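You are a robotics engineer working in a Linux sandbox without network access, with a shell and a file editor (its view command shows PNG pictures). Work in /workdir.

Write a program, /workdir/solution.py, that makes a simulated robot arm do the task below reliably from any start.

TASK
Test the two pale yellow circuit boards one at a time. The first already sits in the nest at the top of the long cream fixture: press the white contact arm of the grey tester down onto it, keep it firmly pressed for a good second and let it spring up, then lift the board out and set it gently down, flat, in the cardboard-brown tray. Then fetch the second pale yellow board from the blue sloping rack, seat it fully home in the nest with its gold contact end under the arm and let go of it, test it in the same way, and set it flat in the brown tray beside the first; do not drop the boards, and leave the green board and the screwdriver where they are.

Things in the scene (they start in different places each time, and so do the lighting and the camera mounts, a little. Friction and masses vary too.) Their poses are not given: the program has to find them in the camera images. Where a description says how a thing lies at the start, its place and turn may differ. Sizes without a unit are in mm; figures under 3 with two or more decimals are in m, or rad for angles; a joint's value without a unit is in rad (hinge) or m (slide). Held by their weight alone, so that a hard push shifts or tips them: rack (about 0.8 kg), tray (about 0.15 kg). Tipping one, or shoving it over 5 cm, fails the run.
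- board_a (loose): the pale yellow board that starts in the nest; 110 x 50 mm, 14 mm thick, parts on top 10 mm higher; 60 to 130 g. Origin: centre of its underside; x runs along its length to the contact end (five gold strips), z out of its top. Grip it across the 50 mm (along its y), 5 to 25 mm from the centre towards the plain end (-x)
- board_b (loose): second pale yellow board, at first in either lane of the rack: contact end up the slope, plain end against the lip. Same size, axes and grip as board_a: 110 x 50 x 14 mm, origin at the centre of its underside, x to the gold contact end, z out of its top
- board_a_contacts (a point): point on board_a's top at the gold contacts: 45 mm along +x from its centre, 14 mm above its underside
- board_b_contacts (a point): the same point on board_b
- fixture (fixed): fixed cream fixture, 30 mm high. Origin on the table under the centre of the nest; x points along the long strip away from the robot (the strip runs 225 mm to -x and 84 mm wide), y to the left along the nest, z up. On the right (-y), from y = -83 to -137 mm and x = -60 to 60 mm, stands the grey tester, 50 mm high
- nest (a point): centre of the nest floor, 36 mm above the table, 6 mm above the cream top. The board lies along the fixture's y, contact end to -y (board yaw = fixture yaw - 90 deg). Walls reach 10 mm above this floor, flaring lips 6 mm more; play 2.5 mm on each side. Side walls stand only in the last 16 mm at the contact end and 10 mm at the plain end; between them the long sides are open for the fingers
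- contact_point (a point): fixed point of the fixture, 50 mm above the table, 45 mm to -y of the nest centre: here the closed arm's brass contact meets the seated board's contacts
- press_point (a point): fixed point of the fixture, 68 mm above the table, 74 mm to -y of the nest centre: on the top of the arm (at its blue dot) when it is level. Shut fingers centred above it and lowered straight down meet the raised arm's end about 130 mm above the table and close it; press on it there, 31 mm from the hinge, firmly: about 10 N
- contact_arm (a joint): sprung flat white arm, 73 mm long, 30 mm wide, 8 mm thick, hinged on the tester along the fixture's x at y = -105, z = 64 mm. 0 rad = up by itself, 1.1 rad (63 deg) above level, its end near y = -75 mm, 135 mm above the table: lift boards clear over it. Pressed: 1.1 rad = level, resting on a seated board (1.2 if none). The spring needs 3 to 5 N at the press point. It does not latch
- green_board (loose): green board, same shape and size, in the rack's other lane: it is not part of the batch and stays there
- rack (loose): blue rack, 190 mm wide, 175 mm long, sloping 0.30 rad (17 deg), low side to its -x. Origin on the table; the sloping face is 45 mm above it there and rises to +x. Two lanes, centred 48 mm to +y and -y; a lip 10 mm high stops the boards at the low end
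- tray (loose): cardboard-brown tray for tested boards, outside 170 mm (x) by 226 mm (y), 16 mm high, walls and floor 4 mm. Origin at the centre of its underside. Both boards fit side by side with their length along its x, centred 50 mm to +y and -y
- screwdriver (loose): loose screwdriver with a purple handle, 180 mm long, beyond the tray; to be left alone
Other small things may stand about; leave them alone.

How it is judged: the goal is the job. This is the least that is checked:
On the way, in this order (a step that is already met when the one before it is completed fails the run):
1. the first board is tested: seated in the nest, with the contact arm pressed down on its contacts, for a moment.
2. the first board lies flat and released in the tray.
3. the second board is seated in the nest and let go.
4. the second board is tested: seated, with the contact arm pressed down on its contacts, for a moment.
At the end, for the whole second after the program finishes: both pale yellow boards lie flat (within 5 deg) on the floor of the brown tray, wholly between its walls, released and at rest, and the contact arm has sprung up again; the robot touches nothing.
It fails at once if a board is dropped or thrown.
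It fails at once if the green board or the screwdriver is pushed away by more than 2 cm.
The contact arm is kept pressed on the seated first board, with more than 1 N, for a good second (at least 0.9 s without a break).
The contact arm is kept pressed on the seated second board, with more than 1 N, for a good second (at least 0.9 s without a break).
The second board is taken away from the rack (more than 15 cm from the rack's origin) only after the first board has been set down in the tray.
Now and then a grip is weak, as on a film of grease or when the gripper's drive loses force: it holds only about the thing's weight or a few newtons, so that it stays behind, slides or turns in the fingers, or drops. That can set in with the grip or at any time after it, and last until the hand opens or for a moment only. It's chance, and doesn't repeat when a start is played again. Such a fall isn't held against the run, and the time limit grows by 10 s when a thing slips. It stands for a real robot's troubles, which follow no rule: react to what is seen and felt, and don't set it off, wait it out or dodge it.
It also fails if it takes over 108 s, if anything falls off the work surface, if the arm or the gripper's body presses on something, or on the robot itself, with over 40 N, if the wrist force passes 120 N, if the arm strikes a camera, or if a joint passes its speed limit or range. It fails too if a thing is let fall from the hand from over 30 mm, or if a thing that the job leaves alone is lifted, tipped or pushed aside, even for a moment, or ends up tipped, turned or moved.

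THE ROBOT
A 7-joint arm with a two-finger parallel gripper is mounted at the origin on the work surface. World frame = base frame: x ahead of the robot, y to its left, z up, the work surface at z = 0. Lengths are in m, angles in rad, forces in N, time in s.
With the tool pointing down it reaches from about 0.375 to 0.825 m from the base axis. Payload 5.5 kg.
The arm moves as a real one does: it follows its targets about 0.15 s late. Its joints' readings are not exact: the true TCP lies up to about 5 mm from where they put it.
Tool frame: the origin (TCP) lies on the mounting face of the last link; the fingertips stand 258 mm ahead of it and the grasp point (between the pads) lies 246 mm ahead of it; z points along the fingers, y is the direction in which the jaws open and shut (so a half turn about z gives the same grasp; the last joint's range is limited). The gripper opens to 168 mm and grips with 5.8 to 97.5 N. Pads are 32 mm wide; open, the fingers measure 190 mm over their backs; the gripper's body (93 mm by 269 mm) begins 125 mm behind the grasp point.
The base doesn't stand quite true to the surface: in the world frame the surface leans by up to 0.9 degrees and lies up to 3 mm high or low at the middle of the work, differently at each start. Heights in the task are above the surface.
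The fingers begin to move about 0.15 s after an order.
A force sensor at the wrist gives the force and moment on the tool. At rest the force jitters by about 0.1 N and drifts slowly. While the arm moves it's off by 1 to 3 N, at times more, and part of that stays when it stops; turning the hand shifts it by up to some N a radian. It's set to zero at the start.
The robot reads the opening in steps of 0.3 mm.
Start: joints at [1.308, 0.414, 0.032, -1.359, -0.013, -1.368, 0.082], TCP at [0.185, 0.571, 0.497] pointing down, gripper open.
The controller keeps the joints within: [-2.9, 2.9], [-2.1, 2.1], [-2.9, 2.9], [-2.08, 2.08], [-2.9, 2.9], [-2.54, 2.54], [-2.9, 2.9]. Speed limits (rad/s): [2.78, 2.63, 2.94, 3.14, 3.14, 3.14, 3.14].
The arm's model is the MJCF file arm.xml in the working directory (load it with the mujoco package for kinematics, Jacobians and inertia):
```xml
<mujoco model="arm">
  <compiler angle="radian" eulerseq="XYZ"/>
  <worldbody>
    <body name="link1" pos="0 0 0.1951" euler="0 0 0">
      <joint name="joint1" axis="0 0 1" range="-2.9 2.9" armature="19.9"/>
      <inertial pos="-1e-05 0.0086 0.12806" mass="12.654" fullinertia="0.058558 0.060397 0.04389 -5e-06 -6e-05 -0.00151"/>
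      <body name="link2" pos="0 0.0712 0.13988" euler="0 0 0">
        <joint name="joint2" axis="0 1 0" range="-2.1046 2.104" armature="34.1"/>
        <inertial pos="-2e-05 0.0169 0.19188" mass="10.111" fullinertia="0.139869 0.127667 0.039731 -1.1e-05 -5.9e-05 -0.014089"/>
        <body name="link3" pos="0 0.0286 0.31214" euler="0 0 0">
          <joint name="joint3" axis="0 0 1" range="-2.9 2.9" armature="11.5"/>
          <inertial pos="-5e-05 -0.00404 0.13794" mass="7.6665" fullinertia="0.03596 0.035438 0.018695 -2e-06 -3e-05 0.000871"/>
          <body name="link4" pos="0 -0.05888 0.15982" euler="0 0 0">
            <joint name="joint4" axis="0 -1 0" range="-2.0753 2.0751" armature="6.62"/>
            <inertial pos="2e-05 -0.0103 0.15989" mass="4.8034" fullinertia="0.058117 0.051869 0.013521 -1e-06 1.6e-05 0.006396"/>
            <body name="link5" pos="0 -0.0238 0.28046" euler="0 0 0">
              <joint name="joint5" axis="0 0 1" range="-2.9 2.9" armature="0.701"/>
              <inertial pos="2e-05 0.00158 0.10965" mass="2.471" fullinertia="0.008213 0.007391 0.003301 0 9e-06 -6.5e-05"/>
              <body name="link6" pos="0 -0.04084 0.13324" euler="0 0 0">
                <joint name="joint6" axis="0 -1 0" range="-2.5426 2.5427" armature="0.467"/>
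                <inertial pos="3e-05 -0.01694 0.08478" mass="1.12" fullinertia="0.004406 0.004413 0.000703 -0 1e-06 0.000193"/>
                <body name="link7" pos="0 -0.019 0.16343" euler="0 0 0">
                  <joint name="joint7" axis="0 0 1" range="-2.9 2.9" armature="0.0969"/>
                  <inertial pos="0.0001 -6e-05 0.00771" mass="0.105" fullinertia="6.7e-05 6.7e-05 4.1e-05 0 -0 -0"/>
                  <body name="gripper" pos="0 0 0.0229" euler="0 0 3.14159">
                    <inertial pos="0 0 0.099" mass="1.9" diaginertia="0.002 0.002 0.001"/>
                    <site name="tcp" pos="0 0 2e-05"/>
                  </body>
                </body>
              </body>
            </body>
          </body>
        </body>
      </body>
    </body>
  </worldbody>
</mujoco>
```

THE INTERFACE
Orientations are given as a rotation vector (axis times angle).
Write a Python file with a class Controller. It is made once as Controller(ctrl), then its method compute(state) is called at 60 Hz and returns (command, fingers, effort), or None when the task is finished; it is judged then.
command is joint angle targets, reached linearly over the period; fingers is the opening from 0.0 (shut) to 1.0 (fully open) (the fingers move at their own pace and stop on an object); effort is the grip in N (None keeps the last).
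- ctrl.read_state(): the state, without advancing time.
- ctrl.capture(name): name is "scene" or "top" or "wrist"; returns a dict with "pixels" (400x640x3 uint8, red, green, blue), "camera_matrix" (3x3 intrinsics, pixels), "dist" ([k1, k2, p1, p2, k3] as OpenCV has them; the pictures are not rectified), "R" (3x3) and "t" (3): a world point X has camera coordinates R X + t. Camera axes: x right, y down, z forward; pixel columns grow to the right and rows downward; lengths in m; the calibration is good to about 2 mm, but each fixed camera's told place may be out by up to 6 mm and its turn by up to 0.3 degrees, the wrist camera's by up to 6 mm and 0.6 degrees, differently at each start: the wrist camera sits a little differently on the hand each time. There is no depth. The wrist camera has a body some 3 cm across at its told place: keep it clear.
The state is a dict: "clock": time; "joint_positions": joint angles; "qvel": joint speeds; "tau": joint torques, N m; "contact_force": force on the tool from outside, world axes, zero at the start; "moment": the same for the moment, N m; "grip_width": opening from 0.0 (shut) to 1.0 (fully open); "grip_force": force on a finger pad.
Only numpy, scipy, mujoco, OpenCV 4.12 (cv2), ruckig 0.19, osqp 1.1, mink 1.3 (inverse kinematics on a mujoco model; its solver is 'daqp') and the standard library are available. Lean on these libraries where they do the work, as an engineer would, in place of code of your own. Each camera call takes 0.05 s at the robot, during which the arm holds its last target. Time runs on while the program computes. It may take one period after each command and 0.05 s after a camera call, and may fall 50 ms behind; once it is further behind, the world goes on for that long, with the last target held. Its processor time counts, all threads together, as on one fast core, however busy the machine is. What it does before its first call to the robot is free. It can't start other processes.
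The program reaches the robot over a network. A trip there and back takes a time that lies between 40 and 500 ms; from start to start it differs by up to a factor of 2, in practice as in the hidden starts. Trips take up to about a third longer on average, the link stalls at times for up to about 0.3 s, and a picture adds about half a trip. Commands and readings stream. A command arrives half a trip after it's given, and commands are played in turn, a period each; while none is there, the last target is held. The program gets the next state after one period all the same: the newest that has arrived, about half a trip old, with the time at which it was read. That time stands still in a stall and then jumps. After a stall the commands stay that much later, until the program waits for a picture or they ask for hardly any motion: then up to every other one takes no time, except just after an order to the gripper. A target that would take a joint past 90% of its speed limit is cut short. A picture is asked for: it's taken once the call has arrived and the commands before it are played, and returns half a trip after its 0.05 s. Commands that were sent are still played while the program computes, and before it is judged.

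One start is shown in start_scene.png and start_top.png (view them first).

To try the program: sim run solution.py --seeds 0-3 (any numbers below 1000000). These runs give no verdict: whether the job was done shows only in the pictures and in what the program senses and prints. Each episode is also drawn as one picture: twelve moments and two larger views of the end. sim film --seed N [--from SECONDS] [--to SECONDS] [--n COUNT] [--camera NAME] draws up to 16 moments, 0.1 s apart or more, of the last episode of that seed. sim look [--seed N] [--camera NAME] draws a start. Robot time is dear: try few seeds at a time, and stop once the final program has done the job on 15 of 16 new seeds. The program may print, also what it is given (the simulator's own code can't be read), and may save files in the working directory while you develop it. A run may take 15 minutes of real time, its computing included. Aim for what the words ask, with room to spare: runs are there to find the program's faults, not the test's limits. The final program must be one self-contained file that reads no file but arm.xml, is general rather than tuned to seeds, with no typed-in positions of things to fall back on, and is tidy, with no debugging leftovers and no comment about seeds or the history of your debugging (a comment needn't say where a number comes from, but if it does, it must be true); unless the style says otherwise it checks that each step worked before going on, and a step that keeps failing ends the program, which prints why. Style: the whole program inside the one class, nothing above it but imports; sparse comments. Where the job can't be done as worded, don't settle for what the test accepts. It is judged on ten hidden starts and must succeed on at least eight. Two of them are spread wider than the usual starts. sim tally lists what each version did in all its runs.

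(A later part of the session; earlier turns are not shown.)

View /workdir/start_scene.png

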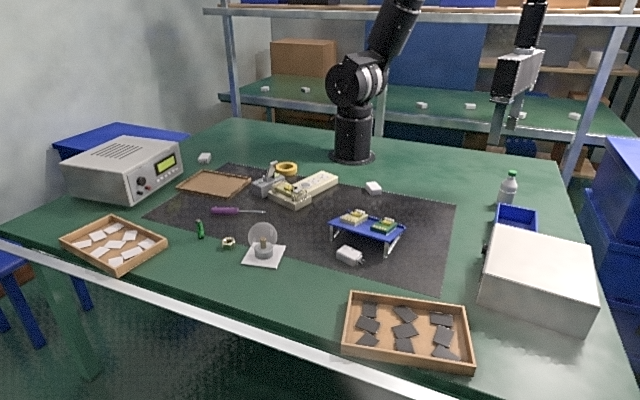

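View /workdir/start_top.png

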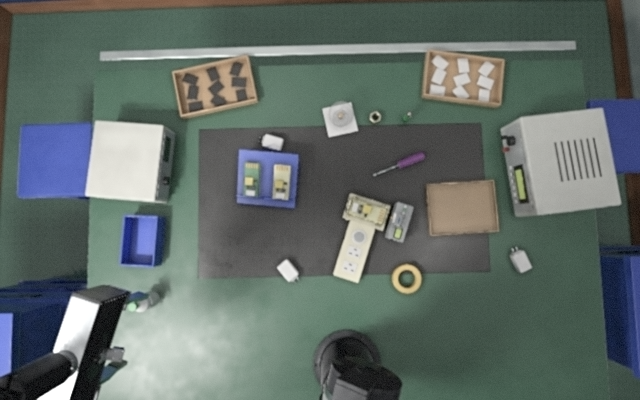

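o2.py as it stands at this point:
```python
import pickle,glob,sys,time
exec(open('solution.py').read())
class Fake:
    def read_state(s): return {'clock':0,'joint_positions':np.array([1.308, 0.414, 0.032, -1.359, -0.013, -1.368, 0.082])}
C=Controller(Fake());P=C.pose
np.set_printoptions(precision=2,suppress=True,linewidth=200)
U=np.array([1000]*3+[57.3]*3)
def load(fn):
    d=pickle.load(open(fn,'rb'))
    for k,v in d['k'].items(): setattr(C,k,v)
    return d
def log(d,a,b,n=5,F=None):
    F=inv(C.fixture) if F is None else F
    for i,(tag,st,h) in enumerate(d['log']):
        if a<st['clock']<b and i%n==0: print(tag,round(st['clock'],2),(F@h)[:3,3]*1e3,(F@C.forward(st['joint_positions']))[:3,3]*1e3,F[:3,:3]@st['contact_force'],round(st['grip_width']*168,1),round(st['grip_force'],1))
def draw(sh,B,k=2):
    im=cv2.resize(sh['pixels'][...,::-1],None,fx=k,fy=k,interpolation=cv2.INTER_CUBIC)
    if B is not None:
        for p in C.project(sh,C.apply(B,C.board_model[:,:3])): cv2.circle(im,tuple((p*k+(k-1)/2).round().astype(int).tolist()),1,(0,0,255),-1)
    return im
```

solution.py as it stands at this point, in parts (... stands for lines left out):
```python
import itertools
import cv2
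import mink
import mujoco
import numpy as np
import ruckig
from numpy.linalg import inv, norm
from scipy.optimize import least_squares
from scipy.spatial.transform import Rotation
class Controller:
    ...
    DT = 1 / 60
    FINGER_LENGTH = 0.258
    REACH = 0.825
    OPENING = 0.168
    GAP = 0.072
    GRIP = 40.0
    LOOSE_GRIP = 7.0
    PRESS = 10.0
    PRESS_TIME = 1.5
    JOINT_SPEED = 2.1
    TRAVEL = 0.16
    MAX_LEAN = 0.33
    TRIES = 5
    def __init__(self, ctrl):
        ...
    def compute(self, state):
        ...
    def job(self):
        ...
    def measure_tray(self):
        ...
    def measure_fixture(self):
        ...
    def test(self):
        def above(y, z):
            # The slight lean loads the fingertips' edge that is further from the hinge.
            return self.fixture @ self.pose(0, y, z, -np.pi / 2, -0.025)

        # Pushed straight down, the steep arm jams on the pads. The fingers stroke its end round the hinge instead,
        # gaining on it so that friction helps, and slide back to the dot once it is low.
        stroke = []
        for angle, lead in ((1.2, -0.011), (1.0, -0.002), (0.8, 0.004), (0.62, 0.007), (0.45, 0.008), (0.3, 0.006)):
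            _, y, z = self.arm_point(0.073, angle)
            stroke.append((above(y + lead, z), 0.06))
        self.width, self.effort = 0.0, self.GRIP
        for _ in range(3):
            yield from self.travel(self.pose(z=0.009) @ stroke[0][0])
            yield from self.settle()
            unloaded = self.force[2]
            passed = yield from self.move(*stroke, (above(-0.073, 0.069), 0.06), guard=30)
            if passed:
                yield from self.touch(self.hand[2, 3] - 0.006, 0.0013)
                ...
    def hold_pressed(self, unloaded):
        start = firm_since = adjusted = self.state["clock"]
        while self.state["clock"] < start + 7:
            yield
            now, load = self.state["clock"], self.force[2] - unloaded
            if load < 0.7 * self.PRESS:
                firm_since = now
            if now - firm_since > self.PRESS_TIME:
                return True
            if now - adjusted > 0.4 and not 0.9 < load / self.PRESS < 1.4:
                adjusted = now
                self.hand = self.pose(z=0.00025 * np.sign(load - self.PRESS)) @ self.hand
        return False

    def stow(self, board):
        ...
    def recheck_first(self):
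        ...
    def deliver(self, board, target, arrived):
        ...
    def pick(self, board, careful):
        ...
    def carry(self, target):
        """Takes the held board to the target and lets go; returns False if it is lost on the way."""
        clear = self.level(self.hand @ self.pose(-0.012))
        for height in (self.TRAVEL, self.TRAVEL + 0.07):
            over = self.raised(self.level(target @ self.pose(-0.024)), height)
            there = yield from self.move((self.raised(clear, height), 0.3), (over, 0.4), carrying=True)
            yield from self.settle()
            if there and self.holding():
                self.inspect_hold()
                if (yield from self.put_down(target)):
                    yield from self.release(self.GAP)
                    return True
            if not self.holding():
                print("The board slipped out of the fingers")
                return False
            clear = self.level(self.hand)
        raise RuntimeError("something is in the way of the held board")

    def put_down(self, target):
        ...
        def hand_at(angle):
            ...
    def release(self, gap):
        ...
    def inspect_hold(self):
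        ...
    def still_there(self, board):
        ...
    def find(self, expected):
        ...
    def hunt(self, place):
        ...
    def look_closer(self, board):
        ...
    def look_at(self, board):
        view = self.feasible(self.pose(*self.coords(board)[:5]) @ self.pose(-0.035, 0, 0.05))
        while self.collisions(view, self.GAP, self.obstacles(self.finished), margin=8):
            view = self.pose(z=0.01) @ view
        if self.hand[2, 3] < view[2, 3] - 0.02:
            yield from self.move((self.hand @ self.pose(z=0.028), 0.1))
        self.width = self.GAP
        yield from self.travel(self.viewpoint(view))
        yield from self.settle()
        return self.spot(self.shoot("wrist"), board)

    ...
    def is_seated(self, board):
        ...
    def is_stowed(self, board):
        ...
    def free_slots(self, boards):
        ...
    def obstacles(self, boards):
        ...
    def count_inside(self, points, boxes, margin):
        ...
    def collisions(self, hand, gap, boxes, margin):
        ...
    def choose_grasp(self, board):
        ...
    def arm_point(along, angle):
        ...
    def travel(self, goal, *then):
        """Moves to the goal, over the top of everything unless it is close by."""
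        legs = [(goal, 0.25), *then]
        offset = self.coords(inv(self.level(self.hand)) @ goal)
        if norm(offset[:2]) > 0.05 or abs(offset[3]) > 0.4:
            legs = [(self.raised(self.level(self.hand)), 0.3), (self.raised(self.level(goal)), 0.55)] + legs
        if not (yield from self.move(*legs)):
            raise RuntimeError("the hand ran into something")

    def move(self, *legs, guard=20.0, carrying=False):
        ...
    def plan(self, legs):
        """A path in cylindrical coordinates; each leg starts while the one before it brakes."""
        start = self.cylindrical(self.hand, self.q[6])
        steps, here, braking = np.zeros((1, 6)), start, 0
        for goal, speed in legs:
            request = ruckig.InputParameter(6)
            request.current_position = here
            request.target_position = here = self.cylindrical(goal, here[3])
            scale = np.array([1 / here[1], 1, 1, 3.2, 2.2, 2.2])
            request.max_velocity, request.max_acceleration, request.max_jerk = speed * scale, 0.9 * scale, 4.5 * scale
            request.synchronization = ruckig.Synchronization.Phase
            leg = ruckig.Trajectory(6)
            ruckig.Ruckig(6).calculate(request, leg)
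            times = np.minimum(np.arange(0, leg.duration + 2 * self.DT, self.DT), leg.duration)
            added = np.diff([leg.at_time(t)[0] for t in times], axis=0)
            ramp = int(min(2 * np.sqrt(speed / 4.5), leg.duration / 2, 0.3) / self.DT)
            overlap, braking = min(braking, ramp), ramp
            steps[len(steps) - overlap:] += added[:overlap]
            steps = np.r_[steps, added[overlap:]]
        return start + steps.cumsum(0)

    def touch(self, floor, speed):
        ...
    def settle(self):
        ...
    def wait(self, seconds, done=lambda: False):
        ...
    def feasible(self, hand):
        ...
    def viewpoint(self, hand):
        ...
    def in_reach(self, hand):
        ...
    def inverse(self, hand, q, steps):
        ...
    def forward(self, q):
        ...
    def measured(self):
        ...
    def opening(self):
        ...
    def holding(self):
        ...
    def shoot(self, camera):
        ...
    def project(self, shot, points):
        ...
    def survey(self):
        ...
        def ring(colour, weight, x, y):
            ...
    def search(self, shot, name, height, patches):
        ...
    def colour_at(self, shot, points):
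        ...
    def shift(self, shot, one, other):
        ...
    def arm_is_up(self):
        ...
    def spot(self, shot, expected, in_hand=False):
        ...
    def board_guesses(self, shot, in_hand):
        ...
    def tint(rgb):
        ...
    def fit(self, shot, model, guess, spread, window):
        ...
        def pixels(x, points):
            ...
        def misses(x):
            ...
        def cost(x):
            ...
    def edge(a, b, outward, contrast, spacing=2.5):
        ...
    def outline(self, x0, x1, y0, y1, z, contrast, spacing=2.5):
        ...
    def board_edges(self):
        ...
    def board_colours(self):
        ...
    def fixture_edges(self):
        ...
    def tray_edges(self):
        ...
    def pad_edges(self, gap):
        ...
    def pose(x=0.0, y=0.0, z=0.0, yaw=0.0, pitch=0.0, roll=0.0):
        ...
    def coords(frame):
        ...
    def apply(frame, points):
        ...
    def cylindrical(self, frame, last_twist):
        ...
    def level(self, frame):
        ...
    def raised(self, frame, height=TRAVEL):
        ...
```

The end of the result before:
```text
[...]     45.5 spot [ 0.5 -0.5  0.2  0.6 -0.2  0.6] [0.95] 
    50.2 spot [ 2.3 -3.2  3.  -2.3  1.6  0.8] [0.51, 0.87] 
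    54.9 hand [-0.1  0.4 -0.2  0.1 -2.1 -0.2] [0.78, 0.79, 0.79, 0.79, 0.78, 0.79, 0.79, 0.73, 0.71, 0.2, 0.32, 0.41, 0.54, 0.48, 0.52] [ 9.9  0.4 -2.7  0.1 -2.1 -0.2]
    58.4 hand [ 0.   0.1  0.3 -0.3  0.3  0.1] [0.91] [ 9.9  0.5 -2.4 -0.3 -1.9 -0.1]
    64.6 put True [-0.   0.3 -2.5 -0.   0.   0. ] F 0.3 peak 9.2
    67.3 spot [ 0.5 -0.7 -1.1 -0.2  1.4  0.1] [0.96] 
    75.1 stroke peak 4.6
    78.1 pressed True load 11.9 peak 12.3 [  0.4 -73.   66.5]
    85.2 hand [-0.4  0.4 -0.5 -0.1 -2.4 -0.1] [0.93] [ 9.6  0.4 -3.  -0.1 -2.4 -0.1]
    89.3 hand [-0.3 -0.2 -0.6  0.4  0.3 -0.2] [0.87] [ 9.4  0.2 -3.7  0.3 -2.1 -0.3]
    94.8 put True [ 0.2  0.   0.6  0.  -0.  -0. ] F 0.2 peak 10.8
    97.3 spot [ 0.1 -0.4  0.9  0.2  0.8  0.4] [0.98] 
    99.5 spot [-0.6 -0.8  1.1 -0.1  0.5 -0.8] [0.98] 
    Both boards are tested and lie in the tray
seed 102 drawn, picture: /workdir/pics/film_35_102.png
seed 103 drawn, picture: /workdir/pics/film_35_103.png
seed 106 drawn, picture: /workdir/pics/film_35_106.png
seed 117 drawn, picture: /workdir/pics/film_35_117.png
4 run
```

```bash
cd /workdir; python - <<'E'
from o2 import *
d=load('d/r_509960.pkl');L=d['log']
t=np.array([s['clock'] for _,s,_ in L]);H=np.array([h[:3,3] for _,_,h in L]);mv=norm(np.diff(H,axis=0),axis=1)>1e-7
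i=0;tot=[0,0]
for k,g in itertools.groupby(mv):
    n=len(list(g));dt=t[i+n]-t[i];tot[int(k)]+=dt
    print(('move %.2f %s'%(dt,((H[i+n]-H[i])*1e3).round())) if k else '   still %.2f @%.1f\n'%(dt,t[i+n]),end='');i+=n
print(tot)
E
```

```text
   still 1.03 @1.0
move 3.64 [ 336. -969. -158.]   still 0.40 @5.1
move 3.36 [-70. 530.  20.]   still 0.33 @8.8
move 2.06 [  42. -148.   41.]   still 0.33 @11.2
move 2.60 [ -7.  19. -74.]   still 0.03 @13.8
move 2.33 [ 0.  0. -2.]   still 0.38 @16.5
move 0.03 [ 0.  0. -0.]   still 0.39 @16.9
move 0.02 [ 0.  0. -0.]   still 0.38 @17.3
move 0.03 [ 0.  0. -0.]   still 0.38 @17.7
move 0.93 [ 0. -0. 84.]   still 0.43 @19.1
move 2.16 [-28.  78. -90.]   still 0.43 @21.7
move 0.89 [  0.  -0. -22.]   still 0.87 @23.4
move 0.63 [ 0. -1. 22.]   still 0.28 @24.3
move 3.27 [  59. -526.  100.]   still 0.59 @28.2
move 1.45 [  14.    2. -135.]   still 0.39 @30.0
move 1.04 [  0.  -0. -16.]   still 0.02 @31.1
move 1.57 [ 0.  0. -4.]   still 0.31 @33.0
move 0.32 [0. 0. 4.]   still 0.45 @33.7
move 0.57 [ 1.  0. 28.]   still 0.04 @34.4
move 0.52 [-25.  -3.  12.]   still 0.75 @35.6
move 0.83 [ 0.  0. 28.]   still 0.02 @36.5
move 3.56 [-78. 796.   4.]   still 0.70 @40.7
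move 1.15 [ 25.  -2. -15.]   still 0.75 @42.6
move 0.88 [  6.   1. -21.]   still 0.85 @44.4
move 0.64 [-5. -1. 21.]   still 0.32 @45.3
move 2.21 [  -1. -252.   95.]   still 0.48 @48.0
move 1.33 [  5. -13. -99.]   still 0.28 @49.6
move 1.05 [ -0.   0. -16.]   still 0.02 @50.7
move 2.34 [ 0.  0. -7.]   still 0.32 @53.4
move 0.32 [0. 0. 4.]   still 0.42 @54.1
move 0.59 [ 0. -1. 28.]   still 0.03 @54.7
move 0.57 [-8. 25. 17.]   still 0.35 @55.6
move 2.02 [  43. -121.   57.]   still 0.35 @58.0
move 2.61 [ -7.  19. -74.]   still 0.02 @60.7
move 2.35 [ 0.  0. -3.]   still 0.40 @63.4
move 0.02 [ 0.  0. -0.]   still 0.38 @63.8
move 0.02 [ 0.  0. -0.]   still 0.73 @64.6
move 0.92 [ 0. -0. 84.]   still 0.40 @65.9
move 2.16 [-28.  77. -91.]   still 0.36 @68.4
move 0.90 [ -0.   0. -22.]   still 0.87 @70.2
move 0.64 [ 0. -1. 22.]   still 0.31 @71.1
move 3.19 [  46. -433.  101.]   still 0.46 @74.8
move 1.48 [  14.    2. -138.]   still 0.27 @76.5
move 1.04 [ -0.   0. -16.]   still 0.02 @77.6
move 0.31 [ 0.  0. -1.]   still 0.00 @77.9
move 1.58 [ 0.  0. -4.]   still 0.39 @79.9
move 0.32 [0. 0. 4.]   still 0.50 @80.7
move 0.59 [ 0. -0. 28.]   still 0.03 @81.3
move 0.52 [-25.  -4.  15.]   still 0.73 @82.5
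move 1.62 [-18. -51. 112.]   still 0.63 @84.8
[np.float64(19.617100000000043), np.float64(65.17459999999997)]
```

```bash
cd /workdir; python - <<'E'
s=open('solution.py').read()
def R(a,b,n=1):
    global s
    assert s.count(a)==n,(a,s.count(a))
    s=s.replace(a,b)
R("""            scale = np.array([1 / here[1], 1, 1, 3.2, 2.2, 2.2])
            request.max_velocity, request.max_acceleration, request.max_jerk = speed * scale, 0.9 * scale, 4.5 * scale
""","""            scale, jerk = np.array([1 / here[1], 1, 1, 3.0, 2.2, 2.2]), 7.0 if speed > 0.1 else 4.5
            request.max_velocity, request.max_acceleration, request.max_jerk = speed * scale, 1.2 * scale, jerk * scale
""")
R("np.sqrt(speed / 4.5)","np.sqrt(speed / jerk)")
R("self.level(goal)), 0.55)","self.level(goal)), 0.65)")
R("(over, 0.4)","(over, 0.5)")
R("if load < 0.7 * self.PRESS","if load < 0.8 * self.PRESS")
R("0.00025 * np.sign","0.0003 * np.sign")
R("0.006, 0.0013)","0.006, 0.0015)")
R("""        if self.hand[2, 3] < view[2, 3] - 0.02:
            yield from self.move((self.hand @ self.pose(z=0.028), 0.1))
""","""        if norm((self.hand - board)[:2, 3]) < 0.08 and self.hand[2, 3] < view[2, 3] - 0.02:
            yield from self.move((self.hand @ self.pose(z=0.024), 0.1))
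""")
open('solution.py','w').write(s)
E
sed -n 1,470p solution.py; awk 'length>130' solution.py | wc -l
```

```text
import itertools

import cv2
import mink
import mujoco
import numpy as np
import ruckig
from numpy.linalg import inv, norm
from scipy.optimize import least_squares
from scipy.spatial.transform import Rotation


class Controller:
    """Tests two circuit boards in the fixture and lays them in the tray.

    The job is a generator that yields once per control period. Poses are 4x4 matrices in m; shapes are in mm.
    The hand frame lies between the fingertips: z towards the wrist, y along the jaws, x towards the camera.
    """

    DT = 1 / 60
    FINGER_LENGTH = 0.258
    REACH = 0.825
    OPENING = 0.168
    GAP = 0.072
    GRIP = 40.0
    LOOSE_GRIP = 7.0
    PRESS = 10.0
    PRESS_TIME = 1.5
    JOINT_SPEED = 2.1
    TRAVEL = 0.16
    MAX_LEAN = 0.33
    TRIES = 5

    def __init__(self, ctrl):
        cv2.setNumThreads(1)
        self.ctrl = ctrl
        model = mujoco.MjModel.from_xml_path("arm.xml")
        self.config = mink.Configuration(model)
        self.tool_task = mink.FrameTask("tcp", "site", 1.0, 0.5)
        self.elbow_task = mink.PostureTask(model, np.array([0, 0, 5e-3, 0, 0, 0, 0]))
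        self.elbow_task.set_target(np.zeros(7))
        self.limits = [mink.ConfigurationLimit(model, min_distance_from_limits=0.02)]
        self.hand_to_tcp = self.pose(z=self.FINGER_LENGTH, roll=np.pi)
        self.board_model = self.board_edges()
        self.board_paint = self.board_colours()
        self.correction = np.eye(4)
        self.finished = []

        self.state = ctrl.read_state()
        self.q = np.array(self.state["joint_positions"])
        self.hand = self.forward(self.q)
        self.width, self.effort = self.OPENING, self.GRIP
        self.force = np.zeros(3)
        self.stale = 0
        self.script = self.job()

    def compute(self, state):
        self.stale = self.stale + 1 if state["clock"] == self.state["clock"] else 0
        self.state = state
        self.force = (self.force + state["contact_force"]) / 2
        try:
            next(self.script)
        except StopIteration:
            return None
        except RuntimeError as error:
            print(f"Stopped: {error}")
            return None
        step = self.inverse(self.hand, self.q, 2) - self.q
        self.q = self.q + step / max(1.0, np.abs(step).max() / (self.JOINT_SPEED * self.DT))
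        return self.q, self.width / self.OPENING, self.effort

    # The job

    def job(self):
        second = self.survey()
        yield from self.measure_tray()
        yield from self.measure_fixture()
        yield from self.test()
        yield from self.stow(self.nest)
        second = yield from self.find(second)
        second = yield from self.deliver(second, self.nest, self.is_seated)
        yield from self.test()
        yield from self.stow(second)
        yield from self.recheck_first()
        print("Both boards are tested and lie in the tray")

    def measure_tray(self):
        """The tray's plain floor also shows up the pads, which tell where the camera really sits."""
        self.width = 0.115
        for _ in range(3):
            yield from self.travel(self.level(self.tray @ self.pose(-0.02, 0, 0.08)))
            yield from self.settle()
            shot = self.shoot("wrist")
            pads, pads_found = self.fit(dict(shot, view=self.mount), self.pad_edges(self.opening()), np.eye(4),
                                        (0.005, 0.005, 0.005, 0.01, 0.001, 0.001), 18)
            correction = self.mount @ pads @ inv(self.mount)
            tray, tray_found = self.fit(dict(shot, view=correction @ shot["view"]), self.tray_edges(), self.tray,
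                                        (0.01, 0.01, 0.006, 0.05, 0.008, 0.008), 28)
            if min(pads_found, tray_found) > 0.55:
                self.correction, self.tray = correction, tray
                return
            self.width -= 0.015
        raise RuntimeError("the wrist camera cannot make out the tray and the finger pads")

    def measure_fixture(self):
        self.width = self.GAP
        for height in (0.1, 0.125, 0.15):
            yield from self.travel(self.level(self.fixture @ self.pose(0, 0.06, height, -np.pi / 2)))
            yield from self.settle()
            shot = self.shoot("wrist")
            fixture, found = self.fit(shot, self.fixture_edges(), self.fixture, (0.01, 0.01, 0.006, 0.05, 0.015, 0.015), 28)
            self.nest = fixture @ self.pose(0, 0, 0.036, -np.pi / 2)
            board = self.spot(shot, self.nest)
            if found > 0.6 and board is not None and self.is_seated(board):
                self.fixture = fixture
                return
        raise RuntimeError("the wrist camera cannot make out the fixture with the first board seated in it")

    def test(self):
        def above(y, z):
            # The slight lean loads the fingertips' edge that is further from the hinge.
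            return self.fixture @ self.pose(0, y, z, -np.pi / 2, -0.025)

        # Pushed straight down, the steep arm jams on the pads. The fingers stroke its end round the hinge instead,
        # gaining on it so that friction helps, and slide back to the dot once it is low.
        stroke = []
        for angle, lead in ((1.2, -0.011), (1.0, -0.002), (0.8, 0.004), (0.62, 0.007), (0.45, 0.008), (0.3, 0.006)):
            _, y, z = self.arm_point(0.073, angle)
            stroke.append((above(y + lead, z), 0.06))
        self.width, self.effort = 0.0, self.GRIP
        for _ in range(3):
            yield from self.travel(self.pose(z=0.009) @ stroke[0][0])
            yield from self.settle()
            unloaded = self.force[2]
            passed = yield from self.move(*stroke, (above(-0.073, 0.069), 0.06), guard=30)
            if passed:
                yield from self.touch(self.hand[2, 3] - 0.006, 0.0015)
                passed = yield from self.hold_pressed(unloaded)
            passed = passed and abs((inv(self.fixture) @ self.measured())[2, 3] - 0.068) < 0.003
            yield from self.move((self.raised(self.hand, 0.15), 0.15), guard=60)
            yield from self.settle()
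            if passed and self.arm_is_up():
                return
        raise RuntimeError("the contact arm would not close on the board and spring up again")

    def hold_pressed(self, unloaded):
        start = firm_since = adjusted = self.state["clock"]
        while self.state["clock"] < start + 7:
            yield
            now, load = self.state["clock"], self.force[2] - unloaded
            if load < 0.8 * self.PRESS:
                firm_since = now
            if now - firm_since > self.PRESS_TIME:
                return True
            if now - adjusted > 0.4 and not 0.9 < load / self.PRESS < 1.4:
                adjusted = now
                self.hand = self.pose(z=0.0003 * np.sign(load - self.PRESS)) @ self.hand
        return False

    def stow(self, board):
        slots = self.free_slots(self.finished)
        if not slots:
            raise RuntimeError("there is no room left in the tray")
        self.finished.append((yield from self.deliver(board, slots[0], self.is_stowed)))

    def recheck_first(self):
        """Withdraws the hand and makes sure that the second board has not displaced the first."""
        first = self.finished.pop(0)
        yield from self.travel(self.viewpoint(self.raised(self.level(self.tray @ self.pose(-0.06)))))
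        yield from self.settle()
        if not self.still_there(first):
            first = yield from self.find(first)
            if not self.is_stowed(first):
                yield from self.stow(first)

    def deliver(self, board, target, arrived):
        """Brings a board to the target, picking it up again wherever it ends up instead."""
        careful = False
        for _ in range(self.TRIES):
            if (yield from self.pick(board, careful)):
                placed = yield from self.carry(target)
                board = yield from (self.find(target) if placed else self.hunt(self.last_held))
            elif self.still_there(board):
                continue
            else:
                board = yield from self.find(board)
            if arrived(board):
                return board
            careful = True
        raise RuntimeError(f"a board was still not in place after {self.TRIES} tries")

    def pick(self, board, careful):
        grasp, self.width, cramped = self.choose_grasp(board)
        near = 0.04 if cramped else 0.022
        offset = self.coords(inv(grasp) @ self.hand)
        if norm(offset[:2]) > 0.006 or offset[2] > 0.03 or norm(offset[3:]) > 0.1:
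            yield from self.travel(grasp @ self.pose(z=0.045), (grasp @ self.pose(z=near), 0.08))
            yield from self.settle()
        reached = yield from self.move((grasp, 0.012 if careful else 0.03), guard=7)
        if not reached and (inv(board) @ self.hand)[2, 3] > 0.009:
            print("The fingers met something on the way to the board")
            return False
        yield from self.settle()
        gap, self.width, self.effort = self.width, 0.0, self.GRIP
        firm = yield from self.wait(1.2, lambda: self.state["grip_force"] > 0.7 * self.GRIP)
        yield from self.wait(0.15)
        if firm and abs(self.opening() - 0.05) < 0.003:
            self.held = expected = inv(grasp) @ board
            self.last_held = grasp
            yield from self.move((grasp @ self.pose(0.001, 0, 0.022), 0.05), guard=25)
            yield from self.settle()
            self.inspect_hold()
            slip = self.coords(inv(expected) @ self.held)
            if self.holding() and norm(slip[[0, 2]]) < 0.004 and abs(slip[4]) < 0.09 and self.state["grip_force"] > 0.7 * self.GRIP:
                return True
            if self.holding():
                yield from self.put_down(board)
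        print("The grip is not secure; taking a new one")
        yield from self.release(gap)
        return False

    def carry(self, target):
        """Takes the held board to the target and lets go; returns False if it is lost on the way."""
        clear = self.level(self.hand @ self.pose(-0.012))
        for height in (self.TRAVEL, self.TRAVEL + 0.07):
            over = self.raised(self.level(target @ self.pose(-0.024)), height)
            there = yield from self.move((self.raised(clear, height), 0.3), (over, 0.5), carrying=True)
            yield from self.settle()
            if there and self.holding():
                self.inspect_hold()
                if (yield from self.put_down(target)):
                    yield from self.release(self.GAP)
                    return True
            if not self.holding():
                print("The board slipped out of the fingers")
                return False
            clear = self.level(self.hand)
        raise RuntimeError("something is in the way of the held board")

    def put_down(self, target):
        """Lowers the held board until it rests and eases the grip; returns False if it is stopped high up."""
        grasp = self.feasible(target @ inv(self.held))
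        droop = self.coords(inv(target) @ grasp @ self.held)[4]
        pivot = np.array([0, 0, 0.007])
        low_end = self.pose(np.sign(droop) * 0.055)

        def hand_at(angle):
            board = target @ low_end @ self.pose(-0.012 * np.sin(droop), pitch=angle) @ inv(low_end)
            return self.pose(*self.apply(board @ inv(self.held), pivot) - self.apply(grasp, pivot)) @ grasp

        landing = hand_at(droop)
        legs = [(self.pose(z=0.022) @ landing, 0.08)]
        if self.hand[2, 3] > landing[2, 3] + 0.05:
            legs.insert(0, (self.pose(z=0.04) @ landing @ self.pose(-0.006), 0.25))
        if (yield from self.move(*legs, guard=12, carrying=True)):
            yield from self.settle()
            yield from self.move((self.pose(z=0.0055) @ landing, 0.018), guard=6, carrying=True)
            if self.holding():
                yield from self.touch(landing[2, 3] - 0.006, 0.0035)
        if not self.holding():
            return True
        if self.hand[2, 3] > landing[2, 3] + 0.021:
            return False
        if abs(droop) > 0.05:
            # With a loose grip the board turns flat about the end that has landed.
            self.effort = self.LOOSE_GRIP
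            rise = self.pose(z=self.hand[2, 3] - landing[2, 3] + 0.002)
            yield from self.move(*[(rise @ hand_at(a), 0.025) for a in np.linspace(droop, 0, 5)[1:]], guard=12)
            yield from self.settle()
        # A fingertip may have landed too, and would drag the support along if the fingers opened wide at once.
        yield from self.release(self.opening() + 0.004)
        yield from self.move((self.pose(z=0.004) @ self.hand, 0.03), guard=60)
        return True

    def release(self, gap):
        self.width = gap
        if not (yield from self.wait(2.0, lambda: self.opening() > gap - 0.002)):
            raise RuntimeError("the fingers do not open")

    def inspect_hold(self):
        if self.holding():
            shot = dict(self.shoot("wrist"), view=self.correction @ self.mount)
            seen = self.spot(shot, self.held, in_hand=True)
            if seen is None:
                # Held, yet with its top out of sight: the long end hangs down.
                self.held = self.pose(-0.004, 0, -0.005, pitch=1.3)
            elif self.shift(shot, self.held, seen) > 1:
                self.held = seen

    def still_there(self, board):
        shot = self.shoot("wrist")
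        seen = self.spot(shot, board)
        return seen is not None and self.shift(shot, board, seen) < 3

    def find(self, expected):
        board = yield from self.look_at(expected)
        if board is None:
            return (yield from self.hunt(expected))
        offset = self.coords(inv(expected) @ board)
        if norm(offset[:3]) > 0.03 or abs(offset[3]) > 0.3:
            return (yield from self.look_closer(board))
        return board

    def hunt(self, place):
        """Looks from high up for a board that went astray near the place."""
        self.width = self.OPENING
        for x, y in ((-0.08, 0), (-0.2, 0.04), (0.05, -0.04)):
            yield from self.travel(self.viewpoint(self.raised(self.level(place) @ self.pose(x, y), 0.22)))
            yield from self.settle()
            board = self.spot(self.shoot("wrist"), place)
            if board is not None:
                return (yield from self.look_closer(board))
        raise RuntimeError("the board is nowhere to be seen face up")

    def look_closer(self, board):
        closer = yield from self.look_at(board)
        return board if closer is None else closer

    def look_at(self, board):
        view = self.feasible(self.pose(*self.coords(board)[:5]) @ self.pose(-0.035, 0, 0.05))
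        while self.collisions(view, self.GAP, self.obstacles(self.finished), margin=8):
            view = self.pose(z=0.01) @ view
        if norm((self.hand - board)[:2, 3]) < 0.08 and self.hand[2, 3] < view[2, 3] - 0.02:
            yield from self.move((self.hand @ self.pose(z=0.024), 0.1))
        self.width = self.GAP
        yield from self.travel(self.viewpoint(view))
        yield from self.settle()
        return self.spot(self.shoot("wrist"), board)

    # The scene's geometry

    def is_seated(self, board):
        return (np.abs(self.coords(inv(self.nest) @ board)) < (0.004, 0.004, 0.0035, 0.07, 0.045, 0.08)).all()

    def is_stowed(self, board):
        local = inv(self.tray) @ board
        corners = self.apply(local, np.array(list(itertools.product((-0.055, 0.055), (-0.025, 0.025), (0,)))))
        inside = (np.abs(corners[:, :2]) < (0.0815, 0.1095)).all() and local[2, 3] < 0.011 and local[2, 2] > np.cos(0.075)
        return inside and bool(self.finished or self.free_slots([board]))

    def free_slots(self, boards):
        slots = [self.tray @ self.pose(0, y, 0.004) for y in (-0.045, 0.048)]
        taken = [(board, (-55, -25, -5), (55, 25, 24)) for board in boards]
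        room = np.mgrid[-58:59:4, -48:49:4, 7:8].reshape(3, -1).T / 1000
        return [slot for slot in slots if not self.count_inside(self.apply(slot, room), taken, 0)]

    def obstacles(self, boards):
        """Boxes as pose, low corner and high corner."""
        boxes = [(self.fixture, *box) for box in (
            ((-225, -42, 0), (42, 42, 30)), ((-42, -68, 0), (42, 68, 30)), ((-60, -137, 0), (60, -83, 54)),
            ((-22, -115, 50), (22, -85, 100)), ((-15, -95, 90), (15, -63, 135)),
            ((-32, -62, 30), (32, -39, 52)), ((-32, 45, 30), (32, 62, 52)))]
        boxes += [(self.tray, (x - 2, -113, 0), (x + 2, 113, 16)) for x in (-83, 83)]
        boxes += [(self.tray, (-85, y - 2, 0), (85, y + 2, 16)) for y in (-111, 111)]
        boxes += [(self.slope, (-88, -95, -70), (88, 95, -12))]
        return boxes + [(board, (-55, -25, 0), (55, 25, 24)) for board in boards + [self.green_board]]

    def count_inside(self, points, boxes, margin):
        count = 0
        for frame, low, high in boxes:
            local = self.apply(inv(frame), points) * 1000
            count += ((local > np.subtract(low, margin)) & (local < np.add(high, margin))).all(1).sum()
        return count

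    def collisions(self, hand, gap, boxes, margin):
        finger = np.mgrid[-16:17:4, 0:13:4, 0:121:8].reshape(3, -1).T / 1000
        finger[:, 1] += gap / 2 + np.clip(finger[:, 2] - 0.04, 0, 0.04) / 4
        return self.count_inside(self.apply(hand, np.r_[finger, finger * (1, -1, 1)]), boxes, margin)

    def choose_grasp(self, board):
        """Hand pose, opening and whether room is short, for the most central grip that leaves the fingers clear."""
        pitch = self.coords(inv(board) @ self.feasible(board @ self.pose(-0.01, 0, 0.002)))[4]
        boxes, options = self.obstacles(self.finished), []
        for z, x, gap in itertools.product((0.0025, 0.007), (-0.01, -0.02, 0, -0.03, 0.012, 0.025, -0.042, 0.04), (self.GAP, 0.06)):
            grasp = board @ self.pose(x, 0, z + 0.016 * abs(np.sin(pitch)), pitch=pitch)
            options.append((self.collisions(grasp, gap, boxes, 1), grasp, gap))
            if options[-1][0] == 0:
                break
        hits, grasp, gap = min(options, key=lambda option: option[0])
        return grasp, gap, hits > 0

    @staticmethod
    def arm_point(along, angle):
        """A point on top of the contact arm, in the fixture's frame, with the arm at an angle above level."""
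        c, s = np.cos(angle), np.sin(angle)
        return np.array([0, -0.105 + along * c - 0.004 * s, 0.064 + along * s + 0.004 * c])

    # Motion

    def travel(self, goal, *then):
        """Moves to the goal, over the top of everything unless it is close by."""
        legs = [(goal, 0.25), *then]
        offset = self.coords(inv(self.level(self.hand)) @ goal)
        if norm(offset[:2]) > 0.05 or abs(offset[3]) > 0.4:
            legs = [(self.raised(self.level(self.hand)), 0.3), (self.raised(self.level(goal)), 0.65)] + legs
        if not (yield from self.move(*legs)):
            raise RuntimeError("the hand ran into something")

    def move(self, *legs, guard=20.0, carrying=False):
        """Follows (pose, speed) legs; returns False if the force changes by more than the guard or the board is lost."""
        path, before = self.plan(legs), self.force
        index, rate = 0.0, 1.0
        while index < len(path) - 1 and rate > 0:
            index = min(index + rate, len(path) - 1)
            turn, radius, z, twist, pitch, roll = (np.interp(index, np.arange(len(path)), column) for column in path.T)
            self.hand = self.pose(radius * np.cos(turn), radius * np.sin(turn), z, turn - twist, pitch, roll)
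            yield
            if norm(self.force - before) > guard:
                self.hand = self.measured()
                yield from self.wait(0.5)
                return False
            if carrying and abs(self.opening() - 0.05) < 0.003:
                self.last_held = self.measured()
            if carrying and not self.holding():
                rate -= self.DT / 0.4
        return rate == 1.0

    def plan(self, legs):
        """A path in cylindrical coordinates; each leg starts while the one before it brakes."""
        start = self.cylindrical(self.hand, self.q[6])
        steps, here, braking = np.zeros((1, 6)), start, 0
        for goal, speed in legs:
            request = ruckig.InputParameter(6)
            request.current_position = here
            request.target_position = here = self.cylindrical(goal, here[3])
            scale, jerk = np.array([1 / here[1], 1, 1, 3.0, 2.2, 2.2]), 7.0 if speed > 0.1 else 4.5
            request.max_velocity, request.max_acceleration, request.max_jerk = speed * scale, 1.2 * scale, jerk * scale
            request.synchronization = ruckig.Synchronization.Phase
            leg = ruckig.Trajectory(6)
            ruckig.Ruckig(6).calculate(request, leg)
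            times = np.minimum(np.arange(0, leg.duration + 2 * self.DT, self.DT), leg.duration)
            added = np.diff([leg.at_time(t)[0] for t in times], axis=0)
            ramp = int(min(2 * np.sqrt(speed / jerk), leg.duration / 2, 0.3) / self.DT)
            overlap, braking = min(braking, ramp), ramp
            steps[len(steps) - overlap:] += added[:overlap]
            steps = np.r_[steps, added[overlap:]]
        return start + steps.cumsum(0)

    def touch(self, floor, speed):
        """Creeps down until something pushes back, then takes back the motion still under way."""
        before = self.force[2]
        while self.force[2] - before < 2.5 and self.hand[2, 3] > floor:
            if self.stale < 4:
                self.hand = self.pose(z=-speed * self.DT) @ self.hand
            yield
        self.hand = self.pose(z=self.measured()[2, 3] - self.hand[2, 3]) @ self.hand

    def settle(self):
        yield from self.wait(0.15)
        yield from self.wait(0.9, lambda: norm((self.measured() - self.hand)[:3, 3]) < 0.001
                             and np.abs(self.state["qvel"]).max() < 0.015)

    def wait(self, seconds, done=lambda: False):
        yield
        end = self.state["clock"] + seconds
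        while self.state["clock"] < end and not done():
            yield
        return done()

    def feasible(self, hand):
        """The pose with as much of its lean about the jaws' axis as the arm can take."""
        *place, pitch, roll = self.coords(hand)
        for share in np.linspace(1, 0, 9):
            hand = self.pose(*place, share * np.clip(pitch, -self.MAX_LEAN, self.MAX_LEAN), roll)
            if self.in_reach(hand) and self.in_reach(hand @ self.pose(z=0.045)):
                break
        return hand

    def viewpoint(self, hand):
        """The pose, shifted into the arm's reach if need be."""
2
```

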